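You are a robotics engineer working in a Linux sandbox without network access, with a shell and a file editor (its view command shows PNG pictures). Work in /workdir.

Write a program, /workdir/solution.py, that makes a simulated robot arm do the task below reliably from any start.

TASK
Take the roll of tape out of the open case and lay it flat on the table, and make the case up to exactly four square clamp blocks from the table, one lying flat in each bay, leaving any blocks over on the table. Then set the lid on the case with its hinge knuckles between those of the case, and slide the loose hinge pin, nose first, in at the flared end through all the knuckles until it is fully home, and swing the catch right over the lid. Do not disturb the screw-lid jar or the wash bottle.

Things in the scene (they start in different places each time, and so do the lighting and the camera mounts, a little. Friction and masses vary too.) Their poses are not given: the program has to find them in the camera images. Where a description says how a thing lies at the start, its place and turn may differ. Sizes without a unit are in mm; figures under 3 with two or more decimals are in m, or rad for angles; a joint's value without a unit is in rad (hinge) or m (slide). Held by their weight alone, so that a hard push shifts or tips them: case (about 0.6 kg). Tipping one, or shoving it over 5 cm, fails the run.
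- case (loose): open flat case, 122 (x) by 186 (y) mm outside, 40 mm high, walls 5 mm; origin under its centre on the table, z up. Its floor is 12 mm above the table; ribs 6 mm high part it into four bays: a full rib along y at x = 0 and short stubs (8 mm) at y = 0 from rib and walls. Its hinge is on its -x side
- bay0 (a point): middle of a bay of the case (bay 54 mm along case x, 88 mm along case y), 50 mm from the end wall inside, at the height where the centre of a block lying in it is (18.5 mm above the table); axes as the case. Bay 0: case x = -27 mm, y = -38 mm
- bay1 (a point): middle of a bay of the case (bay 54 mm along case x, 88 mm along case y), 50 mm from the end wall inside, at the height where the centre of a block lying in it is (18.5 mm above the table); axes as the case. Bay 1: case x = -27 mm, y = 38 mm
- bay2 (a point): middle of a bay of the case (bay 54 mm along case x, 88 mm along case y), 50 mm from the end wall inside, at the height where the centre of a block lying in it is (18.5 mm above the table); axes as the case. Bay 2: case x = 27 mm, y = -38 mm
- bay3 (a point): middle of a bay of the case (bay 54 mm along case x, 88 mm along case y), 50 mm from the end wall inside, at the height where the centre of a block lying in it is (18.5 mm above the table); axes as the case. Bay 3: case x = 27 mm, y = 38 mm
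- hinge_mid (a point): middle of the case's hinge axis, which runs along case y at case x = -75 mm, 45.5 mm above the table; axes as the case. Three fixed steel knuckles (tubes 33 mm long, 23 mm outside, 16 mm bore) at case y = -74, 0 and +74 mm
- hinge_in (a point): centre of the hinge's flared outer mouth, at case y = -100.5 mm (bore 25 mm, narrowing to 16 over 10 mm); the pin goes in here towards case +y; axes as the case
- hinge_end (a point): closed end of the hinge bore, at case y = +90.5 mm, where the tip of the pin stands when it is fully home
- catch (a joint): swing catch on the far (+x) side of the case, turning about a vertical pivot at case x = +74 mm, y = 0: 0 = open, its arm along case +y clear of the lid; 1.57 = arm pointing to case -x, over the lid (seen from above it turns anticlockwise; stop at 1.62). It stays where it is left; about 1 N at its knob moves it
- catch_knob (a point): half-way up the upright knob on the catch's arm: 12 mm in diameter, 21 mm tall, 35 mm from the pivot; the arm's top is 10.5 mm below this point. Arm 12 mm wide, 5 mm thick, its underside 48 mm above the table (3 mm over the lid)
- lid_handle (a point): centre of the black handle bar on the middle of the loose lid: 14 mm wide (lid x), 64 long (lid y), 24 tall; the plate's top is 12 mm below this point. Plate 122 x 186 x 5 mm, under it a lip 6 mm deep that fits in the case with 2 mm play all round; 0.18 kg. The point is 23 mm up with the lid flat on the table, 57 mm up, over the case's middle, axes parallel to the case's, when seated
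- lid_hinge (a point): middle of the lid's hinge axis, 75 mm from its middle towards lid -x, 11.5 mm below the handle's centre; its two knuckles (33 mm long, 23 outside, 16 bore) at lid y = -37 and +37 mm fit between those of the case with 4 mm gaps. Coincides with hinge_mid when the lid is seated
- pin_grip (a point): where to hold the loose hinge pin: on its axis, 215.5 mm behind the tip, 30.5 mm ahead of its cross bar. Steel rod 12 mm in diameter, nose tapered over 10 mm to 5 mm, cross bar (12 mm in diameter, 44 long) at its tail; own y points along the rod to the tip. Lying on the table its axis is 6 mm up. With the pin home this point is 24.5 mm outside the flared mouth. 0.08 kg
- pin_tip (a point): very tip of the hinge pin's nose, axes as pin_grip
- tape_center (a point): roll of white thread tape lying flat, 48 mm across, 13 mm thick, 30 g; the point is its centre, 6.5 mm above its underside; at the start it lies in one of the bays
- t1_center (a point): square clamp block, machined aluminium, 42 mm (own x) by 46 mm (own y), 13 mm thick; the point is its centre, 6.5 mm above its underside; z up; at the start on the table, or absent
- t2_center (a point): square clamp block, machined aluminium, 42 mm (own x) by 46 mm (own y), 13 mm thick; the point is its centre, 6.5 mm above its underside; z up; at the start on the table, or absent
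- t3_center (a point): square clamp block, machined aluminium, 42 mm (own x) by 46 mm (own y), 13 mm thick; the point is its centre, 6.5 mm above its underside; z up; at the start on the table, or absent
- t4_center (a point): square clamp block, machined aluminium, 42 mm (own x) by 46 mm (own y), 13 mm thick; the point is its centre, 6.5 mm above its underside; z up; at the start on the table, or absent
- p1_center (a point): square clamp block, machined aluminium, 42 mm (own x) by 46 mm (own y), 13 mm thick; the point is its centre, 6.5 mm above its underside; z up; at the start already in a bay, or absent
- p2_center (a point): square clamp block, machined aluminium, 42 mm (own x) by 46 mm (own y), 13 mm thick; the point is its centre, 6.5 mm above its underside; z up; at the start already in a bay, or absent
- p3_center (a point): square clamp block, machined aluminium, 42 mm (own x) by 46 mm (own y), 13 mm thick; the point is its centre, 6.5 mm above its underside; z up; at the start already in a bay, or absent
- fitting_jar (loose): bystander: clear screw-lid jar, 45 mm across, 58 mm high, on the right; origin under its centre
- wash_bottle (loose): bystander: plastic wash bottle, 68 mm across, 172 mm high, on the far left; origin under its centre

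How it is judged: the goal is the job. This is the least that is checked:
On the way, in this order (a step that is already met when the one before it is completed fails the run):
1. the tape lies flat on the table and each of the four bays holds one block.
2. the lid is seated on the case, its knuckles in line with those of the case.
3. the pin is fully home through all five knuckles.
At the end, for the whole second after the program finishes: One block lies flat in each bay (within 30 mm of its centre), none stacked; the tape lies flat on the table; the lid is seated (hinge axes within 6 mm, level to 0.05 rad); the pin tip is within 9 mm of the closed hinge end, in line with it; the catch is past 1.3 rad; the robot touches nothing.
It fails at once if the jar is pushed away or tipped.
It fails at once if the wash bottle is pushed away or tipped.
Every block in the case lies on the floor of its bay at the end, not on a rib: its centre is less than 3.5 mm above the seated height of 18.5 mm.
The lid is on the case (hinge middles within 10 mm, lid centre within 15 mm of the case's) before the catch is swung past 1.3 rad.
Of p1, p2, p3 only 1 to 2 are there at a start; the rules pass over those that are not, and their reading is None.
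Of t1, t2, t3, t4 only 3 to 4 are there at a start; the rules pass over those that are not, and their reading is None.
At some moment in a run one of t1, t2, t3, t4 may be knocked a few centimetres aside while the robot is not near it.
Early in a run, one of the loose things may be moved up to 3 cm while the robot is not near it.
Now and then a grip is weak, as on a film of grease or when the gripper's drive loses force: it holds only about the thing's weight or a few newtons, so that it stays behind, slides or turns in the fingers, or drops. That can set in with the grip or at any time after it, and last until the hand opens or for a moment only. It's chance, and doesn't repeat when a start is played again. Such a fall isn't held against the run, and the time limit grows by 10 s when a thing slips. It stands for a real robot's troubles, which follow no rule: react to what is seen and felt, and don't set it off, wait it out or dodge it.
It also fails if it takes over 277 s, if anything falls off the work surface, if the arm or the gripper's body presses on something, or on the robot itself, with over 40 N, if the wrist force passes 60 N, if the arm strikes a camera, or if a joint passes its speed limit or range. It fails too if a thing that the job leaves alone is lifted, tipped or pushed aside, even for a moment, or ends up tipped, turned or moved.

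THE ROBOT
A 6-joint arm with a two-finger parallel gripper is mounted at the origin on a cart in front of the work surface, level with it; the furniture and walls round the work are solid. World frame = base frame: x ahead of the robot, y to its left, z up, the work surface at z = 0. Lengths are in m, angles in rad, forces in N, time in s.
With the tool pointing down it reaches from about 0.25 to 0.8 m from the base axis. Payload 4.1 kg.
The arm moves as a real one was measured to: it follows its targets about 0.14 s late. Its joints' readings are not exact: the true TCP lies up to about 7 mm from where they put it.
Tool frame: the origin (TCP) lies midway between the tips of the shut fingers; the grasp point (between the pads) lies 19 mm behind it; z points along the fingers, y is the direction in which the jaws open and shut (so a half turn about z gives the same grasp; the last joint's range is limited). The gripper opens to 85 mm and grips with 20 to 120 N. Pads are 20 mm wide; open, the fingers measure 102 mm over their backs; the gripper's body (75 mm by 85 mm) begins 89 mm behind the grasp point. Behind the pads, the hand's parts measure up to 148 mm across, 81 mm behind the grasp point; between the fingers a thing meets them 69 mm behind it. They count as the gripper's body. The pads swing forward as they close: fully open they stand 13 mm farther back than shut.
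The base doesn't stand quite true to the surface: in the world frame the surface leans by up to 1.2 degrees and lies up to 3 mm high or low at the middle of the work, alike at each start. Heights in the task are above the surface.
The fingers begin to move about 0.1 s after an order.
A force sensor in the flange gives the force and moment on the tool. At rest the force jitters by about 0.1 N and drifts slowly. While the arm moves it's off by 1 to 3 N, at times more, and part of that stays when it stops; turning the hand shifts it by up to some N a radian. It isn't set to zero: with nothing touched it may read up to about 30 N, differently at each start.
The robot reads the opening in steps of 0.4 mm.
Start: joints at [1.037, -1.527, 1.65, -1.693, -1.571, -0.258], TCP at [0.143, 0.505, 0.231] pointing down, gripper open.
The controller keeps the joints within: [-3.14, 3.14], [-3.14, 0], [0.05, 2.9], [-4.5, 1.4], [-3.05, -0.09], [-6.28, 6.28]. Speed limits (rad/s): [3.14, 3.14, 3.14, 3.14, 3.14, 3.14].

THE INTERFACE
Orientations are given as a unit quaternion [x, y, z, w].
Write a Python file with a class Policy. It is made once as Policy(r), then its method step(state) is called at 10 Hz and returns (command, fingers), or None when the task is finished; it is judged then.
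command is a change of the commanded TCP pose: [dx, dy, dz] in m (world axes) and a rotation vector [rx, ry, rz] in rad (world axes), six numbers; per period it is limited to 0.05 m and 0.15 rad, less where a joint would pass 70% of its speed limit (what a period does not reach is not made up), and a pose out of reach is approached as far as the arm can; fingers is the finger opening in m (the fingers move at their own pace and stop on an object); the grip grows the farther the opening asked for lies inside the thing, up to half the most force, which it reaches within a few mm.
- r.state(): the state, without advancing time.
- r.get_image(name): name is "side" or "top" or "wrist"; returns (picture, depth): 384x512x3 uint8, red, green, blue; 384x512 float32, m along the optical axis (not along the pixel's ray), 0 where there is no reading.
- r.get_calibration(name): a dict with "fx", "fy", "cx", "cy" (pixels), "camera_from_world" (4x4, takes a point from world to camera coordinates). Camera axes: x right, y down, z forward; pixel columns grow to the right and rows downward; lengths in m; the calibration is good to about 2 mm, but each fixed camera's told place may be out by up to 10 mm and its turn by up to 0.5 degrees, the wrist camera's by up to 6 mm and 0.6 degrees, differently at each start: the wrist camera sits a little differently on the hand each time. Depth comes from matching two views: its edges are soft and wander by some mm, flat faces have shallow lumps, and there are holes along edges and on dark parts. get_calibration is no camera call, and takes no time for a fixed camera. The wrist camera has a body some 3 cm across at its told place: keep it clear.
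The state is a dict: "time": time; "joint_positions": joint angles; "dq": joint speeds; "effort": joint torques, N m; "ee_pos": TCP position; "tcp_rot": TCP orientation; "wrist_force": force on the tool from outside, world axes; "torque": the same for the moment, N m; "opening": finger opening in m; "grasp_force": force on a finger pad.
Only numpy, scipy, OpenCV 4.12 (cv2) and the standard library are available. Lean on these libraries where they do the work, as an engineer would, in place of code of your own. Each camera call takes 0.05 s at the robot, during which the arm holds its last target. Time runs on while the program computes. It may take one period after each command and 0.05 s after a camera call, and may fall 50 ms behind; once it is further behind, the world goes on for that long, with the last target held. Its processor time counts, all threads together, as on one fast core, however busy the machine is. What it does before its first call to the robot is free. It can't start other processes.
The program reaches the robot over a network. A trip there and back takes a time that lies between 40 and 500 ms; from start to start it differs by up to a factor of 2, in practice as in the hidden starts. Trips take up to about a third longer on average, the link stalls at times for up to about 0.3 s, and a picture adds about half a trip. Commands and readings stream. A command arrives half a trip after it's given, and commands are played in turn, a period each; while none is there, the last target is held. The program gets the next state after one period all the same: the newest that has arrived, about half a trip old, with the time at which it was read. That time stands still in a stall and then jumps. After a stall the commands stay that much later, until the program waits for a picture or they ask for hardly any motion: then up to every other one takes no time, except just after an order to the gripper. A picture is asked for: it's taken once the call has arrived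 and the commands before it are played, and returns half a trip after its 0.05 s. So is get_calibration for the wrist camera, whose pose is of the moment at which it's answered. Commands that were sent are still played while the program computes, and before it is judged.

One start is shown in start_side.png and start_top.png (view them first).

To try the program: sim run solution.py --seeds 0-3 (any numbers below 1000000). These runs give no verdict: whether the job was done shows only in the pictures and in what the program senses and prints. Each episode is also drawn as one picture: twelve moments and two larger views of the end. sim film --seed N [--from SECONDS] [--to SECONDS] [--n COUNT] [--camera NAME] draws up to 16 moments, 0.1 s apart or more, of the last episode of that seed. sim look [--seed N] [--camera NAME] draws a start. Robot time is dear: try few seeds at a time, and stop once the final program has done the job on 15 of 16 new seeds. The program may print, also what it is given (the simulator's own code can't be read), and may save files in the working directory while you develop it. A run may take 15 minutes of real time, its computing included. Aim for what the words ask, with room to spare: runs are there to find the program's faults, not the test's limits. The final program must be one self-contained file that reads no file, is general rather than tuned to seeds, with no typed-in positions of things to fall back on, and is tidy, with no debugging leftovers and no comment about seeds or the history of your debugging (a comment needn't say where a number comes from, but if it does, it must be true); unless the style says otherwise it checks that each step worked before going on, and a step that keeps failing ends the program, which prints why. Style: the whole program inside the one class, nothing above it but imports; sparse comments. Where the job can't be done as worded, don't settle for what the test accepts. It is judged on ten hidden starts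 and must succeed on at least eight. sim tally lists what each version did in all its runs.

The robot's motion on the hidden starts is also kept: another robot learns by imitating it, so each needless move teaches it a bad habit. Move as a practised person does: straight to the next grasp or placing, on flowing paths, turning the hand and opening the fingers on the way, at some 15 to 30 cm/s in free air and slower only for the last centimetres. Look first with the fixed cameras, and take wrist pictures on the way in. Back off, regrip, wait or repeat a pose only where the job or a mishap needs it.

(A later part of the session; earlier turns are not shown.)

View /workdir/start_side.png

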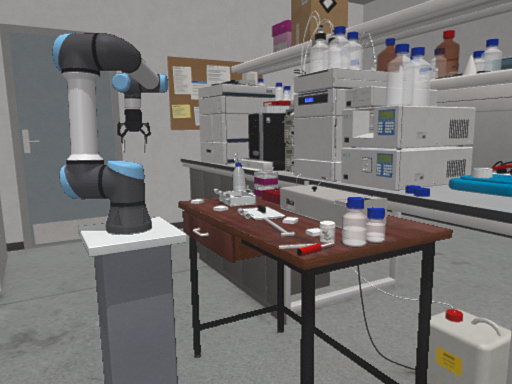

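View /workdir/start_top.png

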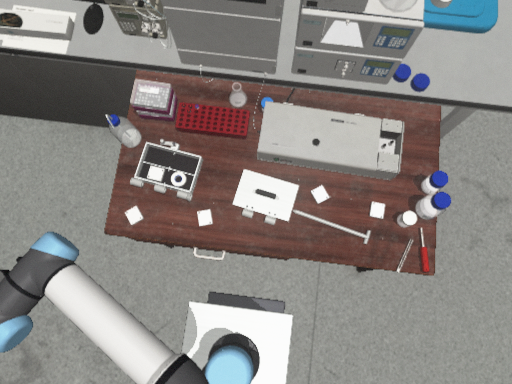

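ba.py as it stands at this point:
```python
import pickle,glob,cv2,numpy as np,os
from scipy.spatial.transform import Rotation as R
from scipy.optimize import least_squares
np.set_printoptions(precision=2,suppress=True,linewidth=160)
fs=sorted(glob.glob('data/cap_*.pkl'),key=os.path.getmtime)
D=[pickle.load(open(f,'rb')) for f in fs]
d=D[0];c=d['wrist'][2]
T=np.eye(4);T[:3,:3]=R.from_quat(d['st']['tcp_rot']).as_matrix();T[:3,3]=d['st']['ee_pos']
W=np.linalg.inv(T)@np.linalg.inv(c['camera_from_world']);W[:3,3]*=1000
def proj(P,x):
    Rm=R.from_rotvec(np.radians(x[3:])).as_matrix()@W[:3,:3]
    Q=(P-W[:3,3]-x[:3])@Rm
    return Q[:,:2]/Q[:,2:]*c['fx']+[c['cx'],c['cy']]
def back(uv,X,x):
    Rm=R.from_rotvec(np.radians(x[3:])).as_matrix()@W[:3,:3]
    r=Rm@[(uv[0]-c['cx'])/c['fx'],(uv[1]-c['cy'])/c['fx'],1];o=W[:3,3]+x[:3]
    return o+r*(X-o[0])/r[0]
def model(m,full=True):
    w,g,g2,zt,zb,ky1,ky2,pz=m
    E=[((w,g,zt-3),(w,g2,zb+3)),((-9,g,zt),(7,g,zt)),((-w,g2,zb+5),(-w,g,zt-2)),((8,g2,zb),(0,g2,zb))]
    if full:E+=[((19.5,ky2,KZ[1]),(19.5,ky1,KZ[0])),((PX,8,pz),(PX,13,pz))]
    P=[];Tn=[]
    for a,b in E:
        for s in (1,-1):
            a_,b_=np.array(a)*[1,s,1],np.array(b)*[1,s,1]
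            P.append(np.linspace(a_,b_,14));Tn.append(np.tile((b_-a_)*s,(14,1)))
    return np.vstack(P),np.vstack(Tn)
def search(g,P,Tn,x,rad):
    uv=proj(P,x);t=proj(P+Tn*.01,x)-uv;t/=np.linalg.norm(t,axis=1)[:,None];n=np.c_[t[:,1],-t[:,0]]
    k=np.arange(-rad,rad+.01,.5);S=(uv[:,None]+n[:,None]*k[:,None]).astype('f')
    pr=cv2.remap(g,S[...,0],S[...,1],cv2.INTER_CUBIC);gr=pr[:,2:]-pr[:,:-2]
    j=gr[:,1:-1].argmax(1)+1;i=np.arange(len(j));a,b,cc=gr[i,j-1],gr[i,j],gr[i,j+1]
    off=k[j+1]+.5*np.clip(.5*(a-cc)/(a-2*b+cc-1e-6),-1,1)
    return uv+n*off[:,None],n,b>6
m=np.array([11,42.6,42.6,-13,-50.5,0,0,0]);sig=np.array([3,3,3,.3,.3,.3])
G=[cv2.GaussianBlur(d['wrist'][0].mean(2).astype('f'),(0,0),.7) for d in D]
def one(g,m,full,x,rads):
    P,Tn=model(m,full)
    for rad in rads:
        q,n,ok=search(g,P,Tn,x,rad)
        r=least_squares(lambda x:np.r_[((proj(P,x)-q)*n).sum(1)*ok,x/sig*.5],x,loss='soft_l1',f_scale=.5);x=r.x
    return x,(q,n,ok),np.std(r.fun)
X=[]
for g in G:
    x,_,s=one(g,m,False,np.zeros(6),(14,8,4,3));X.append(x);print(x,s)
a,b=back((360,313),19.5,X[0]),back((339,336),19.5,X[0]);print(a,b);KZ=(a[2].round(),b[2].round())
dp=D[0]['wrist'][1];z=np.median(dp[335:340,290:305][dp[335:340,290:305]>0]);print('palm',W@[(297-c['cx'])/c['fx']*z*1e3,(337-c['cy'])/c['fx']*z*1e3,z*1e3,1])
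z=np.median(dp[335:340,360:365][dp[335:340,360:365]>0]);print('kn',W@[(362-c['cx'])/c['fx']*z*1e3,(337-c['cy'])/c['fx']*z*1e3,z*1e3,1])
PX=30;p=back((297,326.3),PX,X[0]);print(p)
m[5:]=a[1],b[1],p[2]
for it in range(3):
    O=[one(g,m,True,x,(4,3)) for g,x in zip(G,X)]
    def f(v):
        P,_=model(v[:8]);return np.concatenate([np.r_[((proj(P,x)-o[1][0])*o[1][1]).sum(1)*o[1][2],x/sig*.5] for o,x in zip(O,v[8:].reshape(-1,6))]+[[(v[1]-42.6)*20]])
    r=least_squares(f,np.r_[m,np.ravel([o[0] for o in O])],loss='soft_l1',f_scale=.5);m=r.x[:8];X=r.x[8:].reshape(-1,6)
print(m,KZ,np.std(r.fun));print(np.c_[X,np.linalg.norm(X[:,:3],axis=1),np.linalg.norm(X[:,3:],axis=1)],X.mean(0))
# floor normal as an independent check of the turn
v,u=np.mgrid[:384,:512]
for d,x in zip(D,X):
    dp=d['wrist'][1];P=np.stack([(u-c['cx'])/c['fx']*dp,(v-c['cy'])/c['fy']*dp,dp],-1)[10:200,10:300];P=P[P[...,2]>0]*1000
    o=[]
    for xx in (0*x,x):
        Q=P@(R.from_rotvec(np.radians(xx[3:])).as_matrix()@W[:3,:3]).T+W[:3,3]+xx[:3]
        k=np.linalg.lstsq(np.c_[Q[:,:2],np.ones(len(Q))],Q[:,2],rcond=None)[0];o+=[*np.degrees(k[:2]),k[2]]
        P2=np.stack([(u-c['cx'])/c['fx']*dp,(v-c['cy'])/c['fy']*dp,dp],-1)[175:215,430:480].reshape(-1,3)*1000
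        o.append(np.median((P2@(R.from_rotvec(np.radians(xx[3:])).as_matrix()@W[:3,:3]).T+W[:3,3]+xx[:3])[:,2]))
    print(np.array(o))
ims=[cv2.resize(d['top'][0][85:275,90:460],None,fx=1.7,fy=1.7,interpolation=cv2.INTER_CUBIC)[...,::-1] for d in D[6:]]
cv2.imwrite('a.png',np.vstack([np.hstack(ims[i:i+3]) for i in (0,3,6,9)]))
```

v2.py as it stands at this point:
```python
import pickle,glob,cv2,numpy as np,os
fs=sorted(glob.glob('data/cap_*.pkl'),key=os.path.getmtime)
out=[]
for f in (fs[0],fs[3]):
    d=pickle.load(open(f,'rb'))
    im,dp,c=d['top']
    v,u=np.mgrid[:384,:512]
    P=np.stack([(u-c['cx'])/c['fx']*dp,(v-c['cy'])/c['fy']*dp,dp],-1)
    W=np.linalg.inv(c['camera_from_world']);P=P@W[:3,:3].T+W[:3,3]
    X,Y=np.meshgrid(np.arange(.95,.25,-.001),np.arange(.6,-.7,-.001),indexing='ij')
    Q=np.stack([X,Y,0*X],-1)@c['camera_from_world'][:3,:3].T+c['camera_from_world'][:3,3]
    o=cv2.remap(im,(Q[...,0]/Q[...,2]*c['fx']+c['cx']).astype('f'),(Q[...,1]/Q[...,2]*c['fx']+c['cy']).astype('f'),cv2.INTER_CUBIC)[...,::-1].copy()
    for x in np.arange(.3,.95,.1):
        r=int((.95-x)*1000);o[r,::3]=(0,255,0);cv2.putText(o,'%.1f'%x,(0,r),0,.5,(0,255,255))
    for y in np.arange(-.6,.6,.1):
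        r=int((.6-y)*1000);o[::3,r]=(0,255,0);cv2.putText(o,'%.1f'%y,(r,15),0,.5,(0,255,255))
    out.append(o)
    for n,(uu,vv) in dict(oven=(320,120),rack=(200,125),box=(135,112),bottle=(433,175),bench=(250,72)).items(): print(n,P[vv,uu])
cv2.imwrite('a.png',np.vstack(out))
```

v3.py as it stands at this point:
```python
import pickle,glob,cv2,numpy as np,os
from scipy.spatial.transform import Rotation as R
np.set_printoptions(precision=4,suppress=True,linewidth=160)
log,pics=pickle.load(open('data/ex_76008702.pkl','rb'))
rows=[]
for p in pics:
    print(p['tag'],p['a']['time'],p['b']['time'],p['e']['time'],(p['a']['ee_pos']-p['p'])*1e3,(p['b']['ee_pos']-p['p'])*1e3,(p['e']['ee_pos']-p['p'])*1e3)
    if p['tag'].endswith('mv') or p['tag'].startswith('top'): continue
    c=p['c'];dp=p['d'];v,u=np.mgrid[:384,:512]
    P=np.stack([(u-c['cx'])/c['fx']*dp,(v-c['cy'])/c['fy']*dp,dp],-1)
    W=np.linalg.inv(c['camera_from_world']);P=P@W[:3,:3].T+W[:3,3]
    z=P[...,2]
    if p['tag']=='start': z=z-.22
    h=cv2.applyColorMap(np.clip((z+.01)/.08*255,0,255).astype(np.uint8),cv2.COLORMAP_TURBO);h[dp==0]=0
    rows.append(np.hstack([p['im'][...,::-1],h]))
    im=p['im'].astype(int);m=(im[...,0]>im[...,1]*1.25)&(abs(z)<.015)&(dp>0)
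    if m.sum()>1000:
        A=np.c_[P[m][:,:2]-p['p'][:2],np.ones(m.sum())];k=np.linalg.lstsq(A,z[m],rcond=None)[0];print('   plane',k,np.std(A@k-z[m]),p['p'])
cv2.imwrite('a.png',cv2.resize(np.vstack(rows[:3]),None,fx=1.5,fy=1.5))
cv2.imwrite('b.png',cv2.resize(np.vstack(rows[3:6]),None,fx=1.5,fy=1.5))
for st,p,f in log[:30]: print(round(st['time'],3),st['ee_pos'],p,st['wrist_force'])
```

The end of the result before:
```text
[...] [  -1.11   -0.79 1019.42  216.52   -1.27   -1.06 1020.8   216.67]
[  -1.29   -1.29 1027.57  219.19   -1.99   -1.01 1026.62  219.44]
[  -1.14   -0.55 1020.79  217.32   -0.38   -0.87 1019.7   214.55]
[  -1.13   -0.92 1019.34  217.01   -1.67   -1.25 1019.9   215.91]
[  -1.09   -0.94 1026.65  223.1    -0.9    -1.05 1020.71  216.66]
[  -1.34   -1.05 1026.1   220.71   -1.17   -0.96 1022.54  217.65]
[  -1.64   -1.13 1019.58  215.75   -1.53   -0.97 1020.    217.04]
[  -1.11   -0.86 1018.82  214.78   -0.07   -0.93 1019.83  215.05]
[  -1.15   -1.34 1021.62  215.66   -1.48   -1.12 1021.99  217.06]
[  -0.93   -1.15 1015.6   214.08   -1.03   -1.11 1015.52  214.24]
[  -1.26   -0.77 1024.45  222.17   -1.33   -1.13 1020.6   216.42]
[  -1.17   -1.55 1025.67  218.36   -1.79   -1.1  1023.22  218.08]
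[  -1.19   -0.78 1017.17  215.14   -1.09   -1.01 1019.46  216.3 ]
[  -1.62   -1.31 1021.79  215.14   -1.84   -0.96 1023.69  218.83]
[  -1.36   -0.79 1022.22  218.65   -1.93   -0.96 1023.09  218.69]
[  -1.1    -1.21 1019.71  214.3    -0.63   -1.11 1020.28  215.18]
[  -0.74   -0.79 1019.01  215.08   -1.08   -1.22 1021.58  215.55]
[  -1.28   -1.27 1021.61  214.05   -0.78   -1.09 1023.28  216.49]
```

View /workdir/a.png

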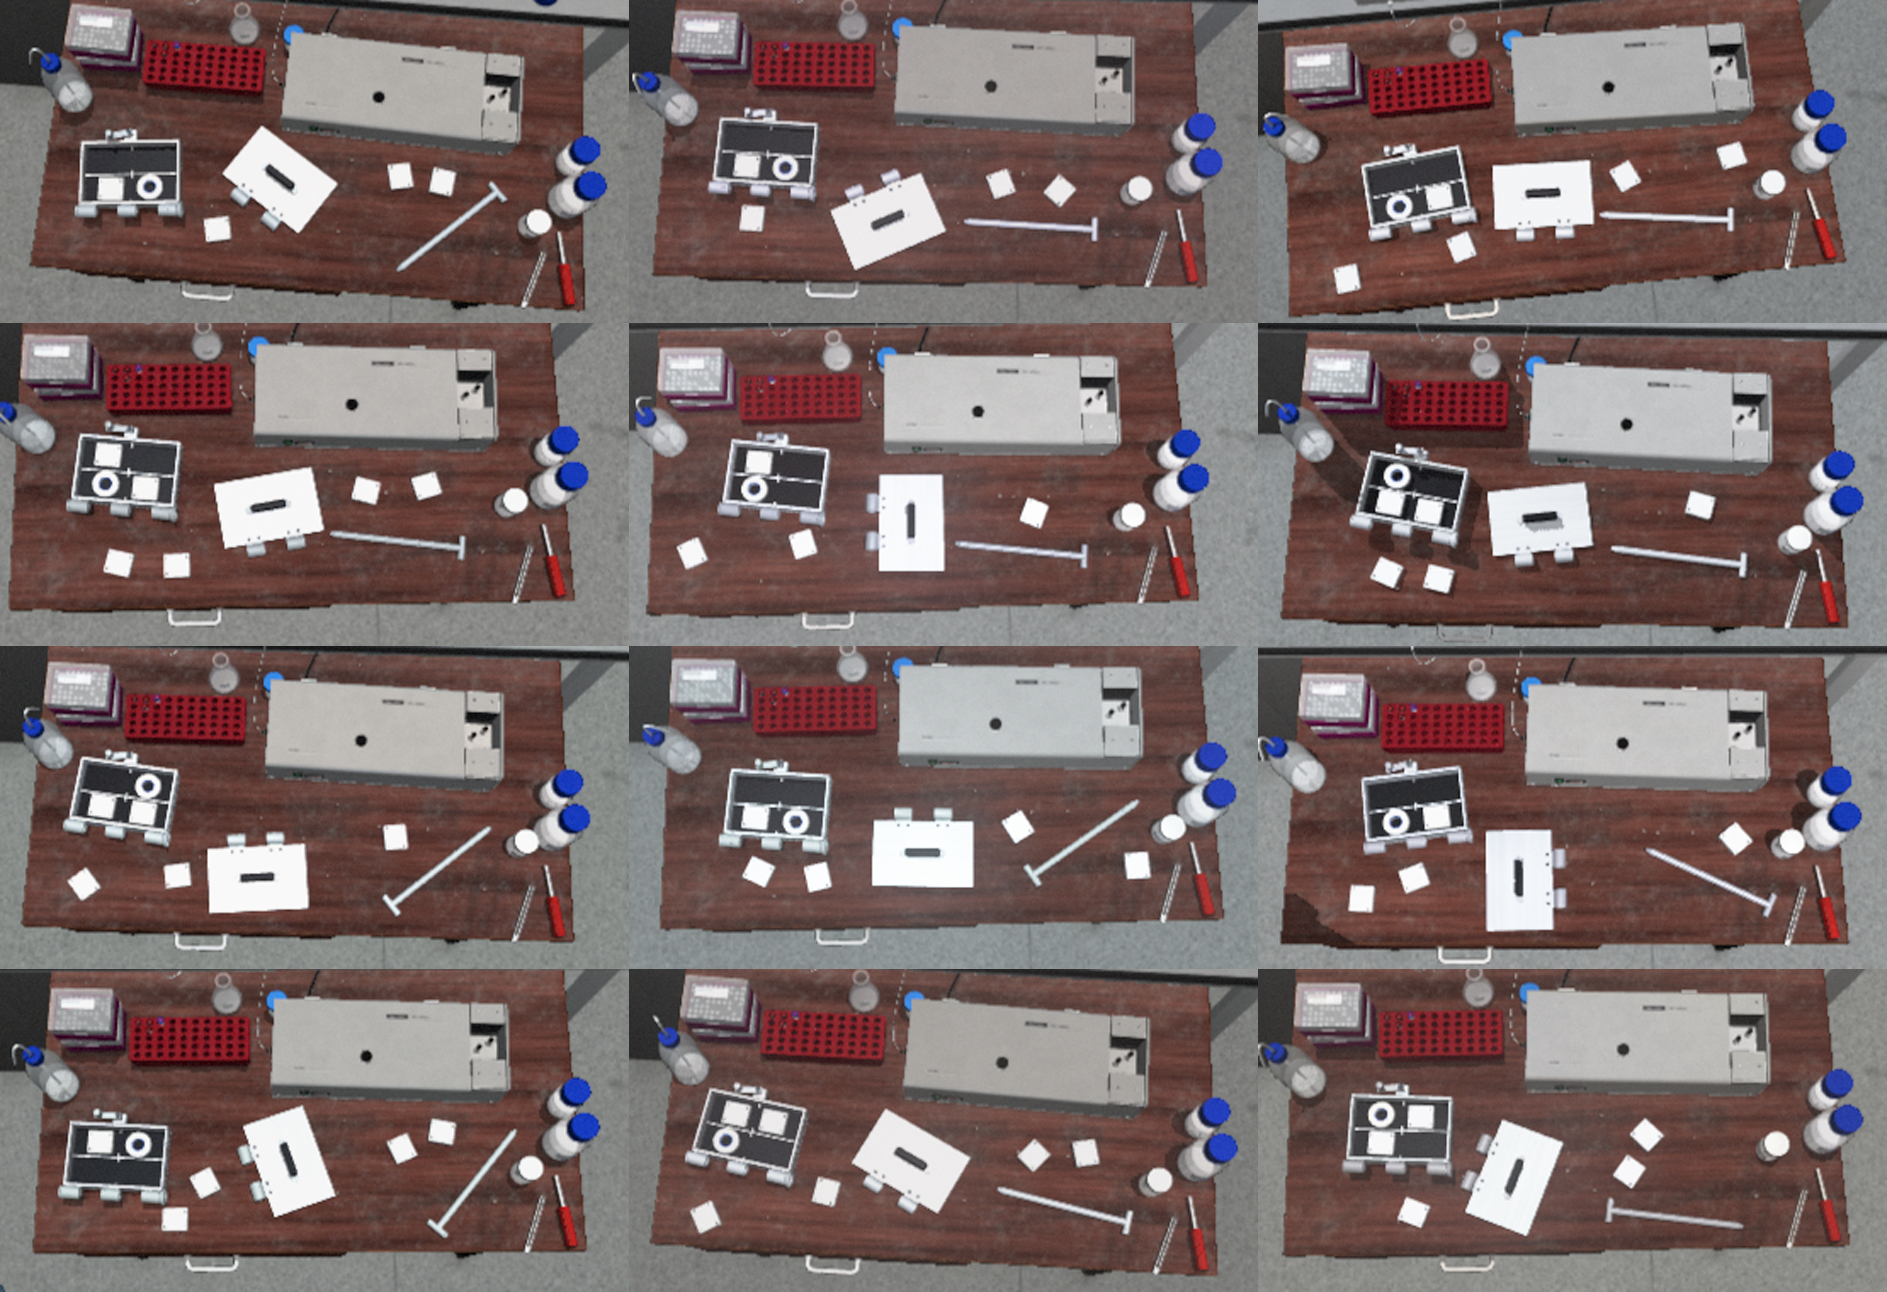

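```bash
cd /workdir; sed -i 's/-13,-50.5,0,0,0/-16,-79,0,0,0/; s/((-w,g2,zb+5),(-w,g,zt-2))/((-w,g2,zb+22),(-w,g,zt-2))/; s/19\.5/17.5/g; s/PX=30/PX=12/; s/((PX,8,pz),(PX,13,pz))/((PX,8,pz),(PX,13,pz))/' ba.py
cat >> ba.py <<'E'
o=[]
for i in (0,1):
    im=cv2.resize((255*(D[i]['wrist'][0]/255.)**.6).astype(np.uint8)[200:350,90:430],None,fx=5,fy=5,interpolation=cv2.INTER_CUBIC)[...,::-1].copy()
    P,Tn=model(m);q,n,ok=search(G[i],P,Tn,X[i],3)
    for a,b,k in zip(proj(P,X[i]),n,ok):
        a=(a-[90,200]+.5)*5;cv2.line(im,a.astype(int),(a+b*8).astype(int),(0,255,0) if k else (0,0,255))
    o.append(im)
cv2.imwrite('a.png',np.vstack(o))
E
python3 ba.py
```

View /workdir/a.png

```text
[-0.09 -0.93  3.76 -0.22 -0.31  0.03] 0.4278785304927191
[ 4.9  -0.77  0.6   0.26 -0.52 -0.25] 0.3857041777563896
[ 3.27 -2.93  2.84 -0.44 -0.28  0.18] 0.4394192396324346
[ 2.73  3.18  2.23 -0.24 -0.4   0.08] 0.4103729056908851
[-0.91 -0.3  -2.96 -0.1  -0.43  0.27] 0.42965081661485405
[-2.82 -1.75 -0.42  0.08 -0.83 -0.23] 0.48504278210602153
[ 1.42 -2.34  3.53  0.11 -0.88  0.03] 0.4170740628122488
[ 0.62 -2.12  5.59 -0.11 -0.34  0.17] 0.4444086769910453
[ 1.95  1.78  2.64  0.22 -0.44 -0.39] 0.3834549855068526
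[ 0.32  1.74  2.68  0.05 -0.28  0.26] 0.41327995561277225
[ 3.64  2.73 -1.54 -0.29 -0.42  0.01] 0.3852280872755743
[ 5.09 -0.89 -0.61  0.46 -0.49 -0.03] 0.3967797901433964
[-1.03 -0.6   5.28 -0.24 -0.55 -0.18] 0.4574191006622752
[ 1.49 -2.51  4.47  0.32 -0.82 -0.04] 0.3968103415250237
[ 2.92 -2.21  2.4  -0.22 -0.43 -0.03] 0.42275946449216634
[ 2.99  0.79  4.22  0.12 -0.17 -0.16] 0.38032404310083395
[-1.2   3.99  4.76 -0.32 -0.02 -0.21] 0.4343631842027158
[-2.21  0.66  5.62  0.17 -0.71 -0.37] 0.4703855725935607
[  17.5    25.98 -114.54] [  17.5    18.46 -123.17]
palm [  11.18   10.97 -118.07    1.  ]
kn [  17.01   24.71 -125.73    1.  ]
[  12.     10.58 -112.13]
[  10.56   42.6    42.53  -17.28  -81.47   27.66   20.94 -115.14] (np.float64(-115.0), np.float64(-123.0)) 0.2641230424041749
[[-1.42 -1.03  1.07 -0.26  0.15  0.04  2.05  0.31]
 [ 3.28 -0.8  -2.17  0.23  0.03 -0.22  4.02  0.32]
 [ 1.96 -2.9   0.19 -0.45  0.17  0.22  3.51  0.53]
 [ 1.    3.24 -0.62 -0.23  0.21  0.11  3.45  0.33]
 [-2.4  -0.25 -5.69 -0.08  0.08  0.26  6.18  0.29]
 [-4.59 -1.91 -3.34  0.06 -0.2  -0.31  5.98  0.37]
 [-0.08 -2.29  0.77  0.12 -0.35  0.04  2.42  0.38]
 [-0.91 -2.25  2.78 -0.14  0.21  0.12  3.69  0.28]
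 [ 0.42  1.93 -0.12  0.23  0.08 -0.3   1.98  0.38]
 [-1.36  1.94 -0.2   0.08  0.33  0.36  2.38  0.49]
 [ 2.39  2.78 -4.21 -0.31  0.    0.09  5.59  0.32]
 [ 3.28 -0.89 -3.5   0.45  0.14 -0.02  4.87  0.48]
 [-2.6  -0.66  2.48 -0.26  0.01 -0.21  3.65  0.33]
 [-0.06 -2.54  1.69  0.31 -0.27 -0.04  3.06  0.41]
 [ 1.68 -2.21 -0.23 -0.21 -0.01 -0.06  2.78  0.22]
 [ 1.59  0.84  1.51  0.13  0.31 -0.15  2.35  0.37]
 [-2.68  4.04  1.95 -0.35  0.52 -0.12  5.23  0.64]
 [-3.92  0.8   2.71  0.21 -0.08 -0.33  4.83  0.4 ]] [-0.24 -0.12 -0.27 -0.03  0.07 -0.03]
[  -1.11   -0.79 1019.42  216.52   -1.26   -1.05 1020.78  216.66]
[  -1.29   -1.29 1027.57  219.19   -1.32   -1.05 1025.41  218.12]
[  -1.14   -0.55 1020.79  217.32   -1.31   -1.   1021.37  215.75]
[  -1.13   -0.92 1019.34  217.01   -1.33   -1.15 1019.23  215.72]
[  -1.09   -0.94 1026.65  223.1    -1.17   -1.03 1021.06  217.16]
[  -1.34   -1.05 1026.1   220.71   -1.14   -0.98 1022.3   217.28]
[  -1.64   -1.13 1019.58  215.75   -1.28   -1.01 1019.66  216.46]
[  -1.11   -0.86 1018.82  214.78   -1.32   -1.01 1021.92  217.27]
[  -1.15   -1.34 1021.62  215.66   -1.24   -1.11 1021.58  216.68]
[  -0.93   -1.15 1015.6   214.08   -1.26   -1.07 1015.88  214.82]
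[  -1.26   -0.77 1024.45  222.17   -1.26   -1.08 1020.45  216.55]
[  -1.17   -1.55 1025.67  218.36   -1.31   -1.09 1022.24  217.14]
[  -1.19   -0.78 1017.17  215.14   -1.2    -1.03 1019.68  216.47]
[  -1.62   -1.31 1021.79  215.14   -1.36   -1.   1022.85  217.77]
[  -1.36   -0.79 1022.22  218.65   -1.35   -1.   1022.04  217.45]
[  -1.1    -1.21 1019.71  214.3    -1.42   -1.07 1021.73  216.91]
[  -0.74   -0.79 1019.01  215.08   -1.26   -1.14 1021.91  216.28]
[  -1.28   -1.27 1021.61  214.05   -1.21   -1.06 1024.05  217.56]
```

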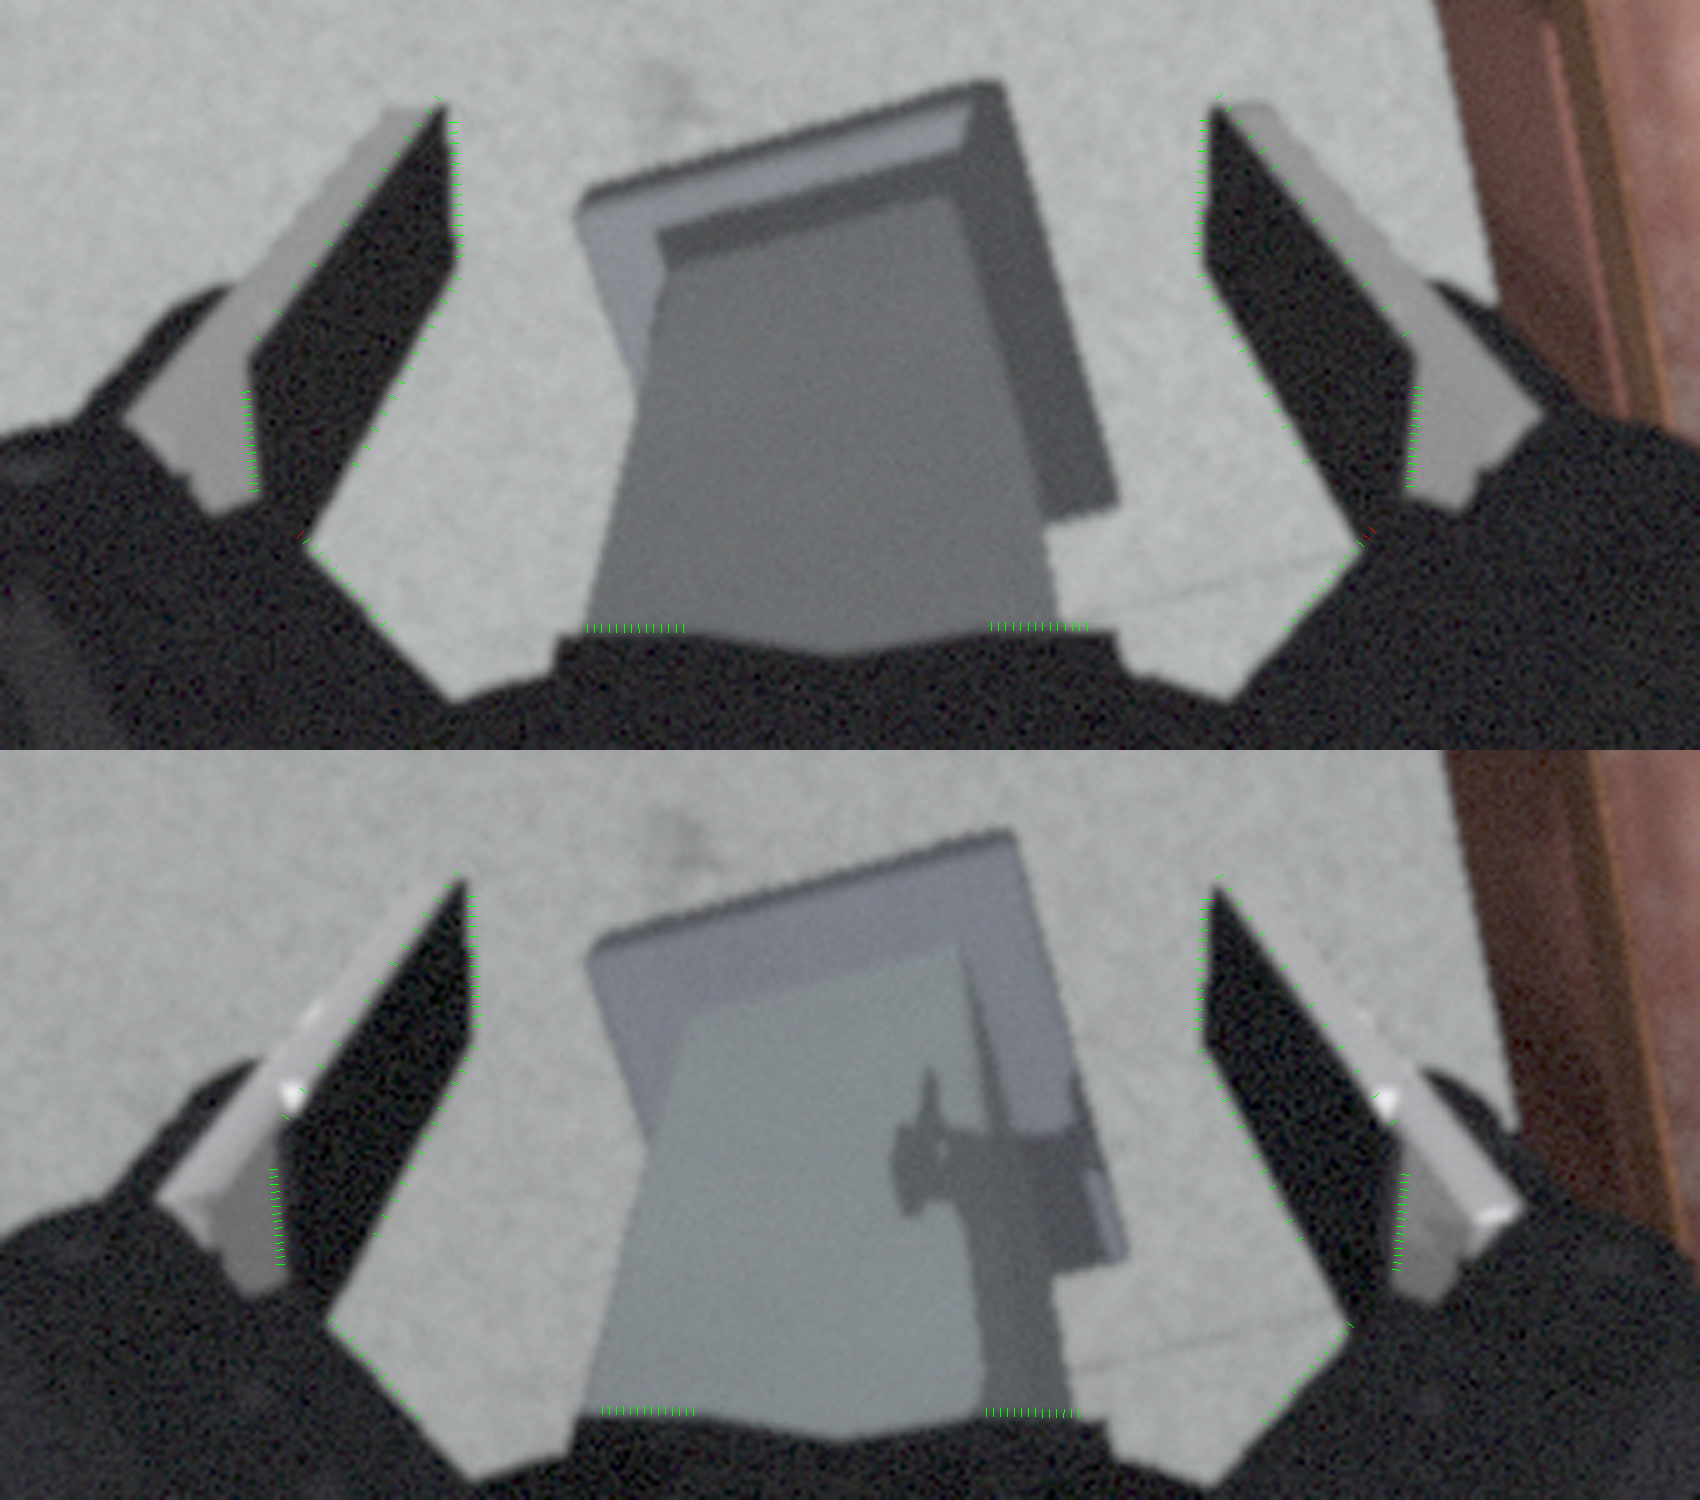

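```bash
cd /workdir; cat > solution.py <<'E'
from types import SimpleNamespace

import cv2
import numpy as np
from numpy.linalg import inv, norm
from scipy.ndimage import convolve1d
from scipy.optimize import least_squares
from scipy.spatial import cKDTree
from scipy.spatial.transform import Rotation
from scipy.stats import siegelslopes


class Policy:
    """Swaps the tape for blocks, then seats the lid, pins the hinge and swings the catch.

    Poses are 4x4 matrices with z up. Origins: hand at the TCP (x towards its camera), case on the
    table, lid, blocks and tape on their top faces, pin at mid-rod (x towards its tip).
    """

    class Mishap(Exception):
        """A step went wrong and may be tried again."""

    PERIOD = 0.1
    FAST, BRISK, SLOW, CREEP = 0.28, 0.18, 0.06, 0.02
    TURN_RATE = 1.25
    YAW_RANGE = 5.3
    BUMP = 12.0
    TRIES = 5

    THICK, FLOOR, RIM, LID_TOP, LID_DEPTH = 0.013, 0.012, 0.040, 0.045, 0.011
    BAYS = [(x, y) for x in (-0.0285, 0.0285) for y in (-0.041, 0.041)]
    HINGE_X, HINGE_Z, MOUTH_Y, END_Y = -0.075, 0.0455, -0.1005, 0.0905
    KNUCKLES = (-0.074, 0.0, 0.074)
    PIN_HALF, PIN_GRIP, PIN_RADIUS = 0.123, -0.0925, 0.006
    PIVOT_X, KNOB_ARM, KNOB_TOP = 0.074, 0.035, 0.074

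    # Outlines in mm, painted in turn: (value, x0, x1, y0, y1) is a box, (value, radius) a disc.
    OUTLINES = {
        "block": [(1, -21, 21, -23, 23)],
        "tape": [(1, 24), (0, 11)],
        "jar": [(1, 23)],
        "hinge": [(1, -85, -65, -100, -57.5), (1, -85, -65, -16.5, 16.5), (1, -85, -65, 57.5, 92)],
        "case": [(1, -61, 61, -93, 93), (0, -55, 55, -87, 87), (1, -86, -61, -100, -57.5),
                 (1, -86, -61, -16.5, 16.5), (1, -86, -61, 57.5, 92)],
        "lid": [(1, -61, 61, -93, 93), (0, -7, 7, -32, 32), (1, -86, -61, -53.5, -20.5),
                (1, -86, -61, 20.5, 53.5)],
        "pin": [(1, -123, 120, -6, 6), (1, -129, -117, -22, 22)],
    }
    # Edges of the open hand's dark parts on its +y side: tool frame, mm.
    HAND_EDGES = [((10.6, 42.6, -18), (10.6, 42.5, -72)), ((-9, 42.6, -14.4), (7, 42.6, -14.4)),
                  ((-10.6, 42.5, -56), (-10.6, 42.6, -17)), ((8, 42.5, -78.6), (0, 42.5, -78.6)),
                  ((17.5, 20.9, -120.1), (17.5, 26.0, -114.1)), ((12, 8, -112.2), (12, 13, -112.2))]
    FLIP = np.diag([1.0, -1.0, -1.0, 1.0])

    def __init__(self, r):
        self.r = r
        self.stencils = {name: self.paint(parts) for name, parts in self.OUTLINES.items()}
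        self.state = r.state()
        self.home = self.hand_pose(self.state)
        self.target = self.coordinates(self.home, 0.0)
        self.fingers = self.state["opening"]
        self.held_width = None
        self.lenses, self.mounts = {}, {}
        self.table = np.eye(4)
        self.overview = None
        self.obstacles = np.empty((0, 4))
        self.pieces = []
        self.case = self.lid = self.pin = None
        self.catch = 0.0
        self.lost_at = None
        self.script = self.run()

    def step(self, state):
        self.state = state
        try:
            return next(self.script, None)
        except self.Mishap as why:
            print(f"Stopped, job not done: {why}")
            return None

    # ---- The job

    def run(self):
        self.first_look()
        yield from self.attempt(self.fill_case, self.find_pieces_again)
        yield from self.attempt(self.seat_lid, self.find_lid_again)
        yield from self.attempt(self.insert_pin, self.find_pin_again)
        yield from self.attempt(self.close_catch, self.find_catch_again)
        print("Done: four blocks in, tape out, lid seated, pin home, catch closed.")

    def attempt(self, action, recovery):
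        for count in range(self.TRIES):
            try:
                if count:
                    yield from recovery()
                yield from action()
                return
            except self.Mishap as why:
                print(f"{self.state['time']:.1f} s, {action.__name__}: {why}")
        raise self.Mishap(f"{action.__name__} failed {self.TRIES} times")

    def first_look(self):
        for name in ("top", "wrist"):
            c = self.r.get_calibration(name)
            lens = np.array([[c["fx"], 0, c["cx"]], [0, c["fy"], c["cy"]], [0, 0, 1]])
            rows, columns = np.mgrid[:384, :512].astype(np.float32)
            rays = cv2.transform(cv2.merge([columns, rows, np.ones_like(rows)]), inv(lens))
            self.lenses[name] = lens, rays
            self.mounts[name] = inv(c["camera_from_world"])
        self.mounts["wrist"] = inv(self.home) @ self.mounts["wrist"]
        picture = self.r.get_image("wrist")
        self.calibrate_wrist(self.make_view("wrist", *picture))
        near = self.make_view("wrist", *picture)
        picture = self.r.get_image("top")
        self.calibrate_top(self.make_view("top", *picture), near)
        self.overview = self.make_view("top", *picture)
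        self.table = self.overview.table
        self.case, self.lid, self.pin = (self.spot(self.overview, name) for name in ("case", "lid", "pin"))
        self.note_obstacles(self.overview)
        self.note_pieces(self.overview)

    # ---- Tape and blocks

    def fill_case(self):
        yield from self.inspect_case()
        for _ in range(10):
            empty = set(range(4)) - {self.bay_of(p) for p in self.pieces}
            strays = [p for p in self.pieces if self.bay_of(p) is None and not self.on_table(p)]
            spares = [p for p in self.pieces if p.kind == "block" and self.on_table(p)]
            if not any(p.kind == "tape" for p in self.pieces):
                raise self.Mishap("the tape is not in sight")
            if not strays and not empty:
                return
            if not strays and not spares:
                raise self.Mishap("no spare block is in sight")
            piece = min(strays or spares, key=self.effort)
            yield from self.transfer(piece, empty)
        raise self.Mishap("the pieces do not stay where they are put")

    def inspect_case(self):
        if all(p.close_up for p in self.pieces if self.in_case(p.pose)) and self.lost_at is not None:
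            return
        side = min((0, np.pi), key=lambda a: self.turn_to(self.case @ self.pose(yaw=a)))
        yield from self.travel(self.case @ self.pose(yaw=side) @ self.pose(-0.04, 0, 0.125), opening=0.063)
        view = self.look()
        self.locate_case(view)
        self.note_obstacles(view)
        self.note_pieces(view)

    def in_case(self, pose):
        x, y = (inv(self.case) @ pose)[:2, 3]
        return abs(x) < 0.061 and abs(y) < 0.093

    def on_table(self, piece):
        return piece.level and not self.in_case(piece.pose) and piece.height < self.THICK + piece.doubt

    def bay_of(self, piece):
        seated = piece.level and piece.height < self.FLOOR + self.THICK + piece.doubt
        if piece.kind != "block" or not seated or not self.in_case(piece.pose):
            return None
        return int(np.argmin(norm(self.BAYS - (inv(self.case) @ piece.pose)[:2, 3], axis=1)))

    def effort(self, piece):
        place = piece.pose[:3, 3]
        way = norm(place - self.target[:3]) + norm(place - self.case[:3, 3])
        return way + self.best_grip(piece)[0] - 20 * max(piece.height - 0.027, 0)

    def best_grip(self, piece):
        """Cost, hand pose and opening of the grip with the least turning that has room."""
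        ground = self.FLOOR if self.in_case(piece.pose) else 0.0
        centre = (piece.pose @ self.pose(z=-self.THICK / 2))[:3, 3]
        base = self.frame(centre, self.table[:3, 2], piece.pose[:3, 0])
        turns = np.arange(4) * np.pi / 2
        if piece.kind == "tape":
            base[:3, :3] = self.case[:3, :3]
            turns = np.arange(12) * np.pi / 6
        others = self.obstacles[~self.part_of(piece)]
        tips = max(piece.height - 0.010, ground + 0.003)
        options = []
        for turn in turns:
            grip = base @ self.pose(z=-0.0055, yaw=turn)
            for opening, tightness in ((0.063, 0.0), (0.055, 0.05)):
                room = self.room(grip, tips, opening, others)
                cost = 0.1 * self.turn_to(grip) + tightness + 60 * max(0.005 - room, 0)
                options.append((cost, grip, opening))
        return min(options, key=lambda option: option[0])

    def part_of(self, piece):
        local = self.apply(inv(piece.pose), self.obstacles[:, :3])
        return (np.abs(local[:, :2]).max(1) < 0.026 + piece.doubt) & (local[:, 2] < 2 * piece.doubt)

    def transfer(self, piece, empty):
        _, grip, opening = self.best_grip(piece)
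        if not piece.close_up or self.state["time"] - piece.seen > 1 or not self.near_hand(piece.pose, 0.1):
            yield from self.travel(grip @ self.pose(z=0.07), opening=opening)
            view = self.look()
            self.note_obstacles(view)
            self.pieces = [p for p in self.pieces if p is not piece]
            found = [p for p in self.note_pieces(view) if p.kind == piece.kind and self.near_hand(p.pose, 0.12)]
            if not found:
                self.lost_at = piece.pose
                raise self.Mishap(f"the {piece.kind} is no longer where it was")
            piece = min(found, key=lambda p: norm(p.pose[:2, 3] - piece.pose[:2, 3]))
            if self.bay_of(piece) is not None or (piece.kind == "tape" and self.on_table(piece)):
                return
            _, grip, opening = self.best_grip(piece)
        self.obstacles = self.obstacles[~self.part_of(piece)]
        self.pieces = [p for p in self.pieces if p is not piece]
        yield from self.take(grip, opening, 0.038, 0.052)

        held = inv(grip) @ piece.pose
        bays = [self.pose(*self.BAYS[i], self.FLOOR) for i in empty if self.bay_is_clear(i)]
        bay = None
        if piece.kind == "block" and bays:
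            bay = min(bays, key=lambda b: norm((self.case @ b)[:3, 3] - grip[:3, 3]))
            bay = min((bay, bay @ self.pose(yaw=np.pi)), key=lambda b: self.turn_to(self.case @ b))
        place = self.free_spot() if bay is None else self.case @ bay
        load = [(-0.002, -0.025, 0.025, 0.025)]
        yield from self.travel(place @ self.pose(z=0.045 if bay is None else 0.058), load=load)

        view = self.look()
        for seen in self.find_pieces(view, view.hand[:3, 3], 0.04):
            held = inv(view.hand) @ seen.pose
        if bay is None:
            place = self.laid_on(view.table, place)
        else:
            self.locate_case(view)
            place = self.case @ bay
        x, y, z = (held @ self.pose(z=-self.THICK / 2))[:3, 3]
        droop = 0.023 * max(norm(held[:2, 2]) - 0.03, 0)
        yield from self.lower(place @ self.pose(-x, -y, self.THICK / 2 - z + droop + 0.0012))
        yield from self.release(0.011)
        if bay is not None:
            self.glance()
        view = self.look()
        self.note_obstacles(view)
        if not any(self.near_hand(p.pose, 0.03) for p in self.note_pieces(view)):
            raise self.Mishap(f"the {piece.kind} is not where it was put")

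    def bay_is_clear(self, index):
        local = self.apply(inv(self.case), self.obstacles[:, :3])
        inside = (np.abs(local[:, :2] - self.BAYS[index]) < (0.018, 0.034)).all(1)
        return np.count_nonzero(inside & (self.obstacles[:, 3] > self.FLOOR + 0.009)) < 8

    def free_spot(self):
        """The handiest bare patch of table, away from its edges and from the pin's way in."""
        cell, half = 0.01, 0.45
        centre = self.laid_on(self.overview.table, self.case)
        surface = self.rectify(self.overview, self.surface(self.overview), centre, half, cell) > 0.5
        inland = cv2.distanceTransform(surface.astype(np.uint8), cv2.DIST_L2, 3) * cell > 0.055
        local = np.argwhere(inland)[:, ::-1] * cell - half
        spots = self.apply(centre, np.c_[local, np.zeros(len(local))])
        gap = cKDTree(self.obstacles[:, :2]).query(spots[:, :2], distance_upper_bound=0.1)[0]
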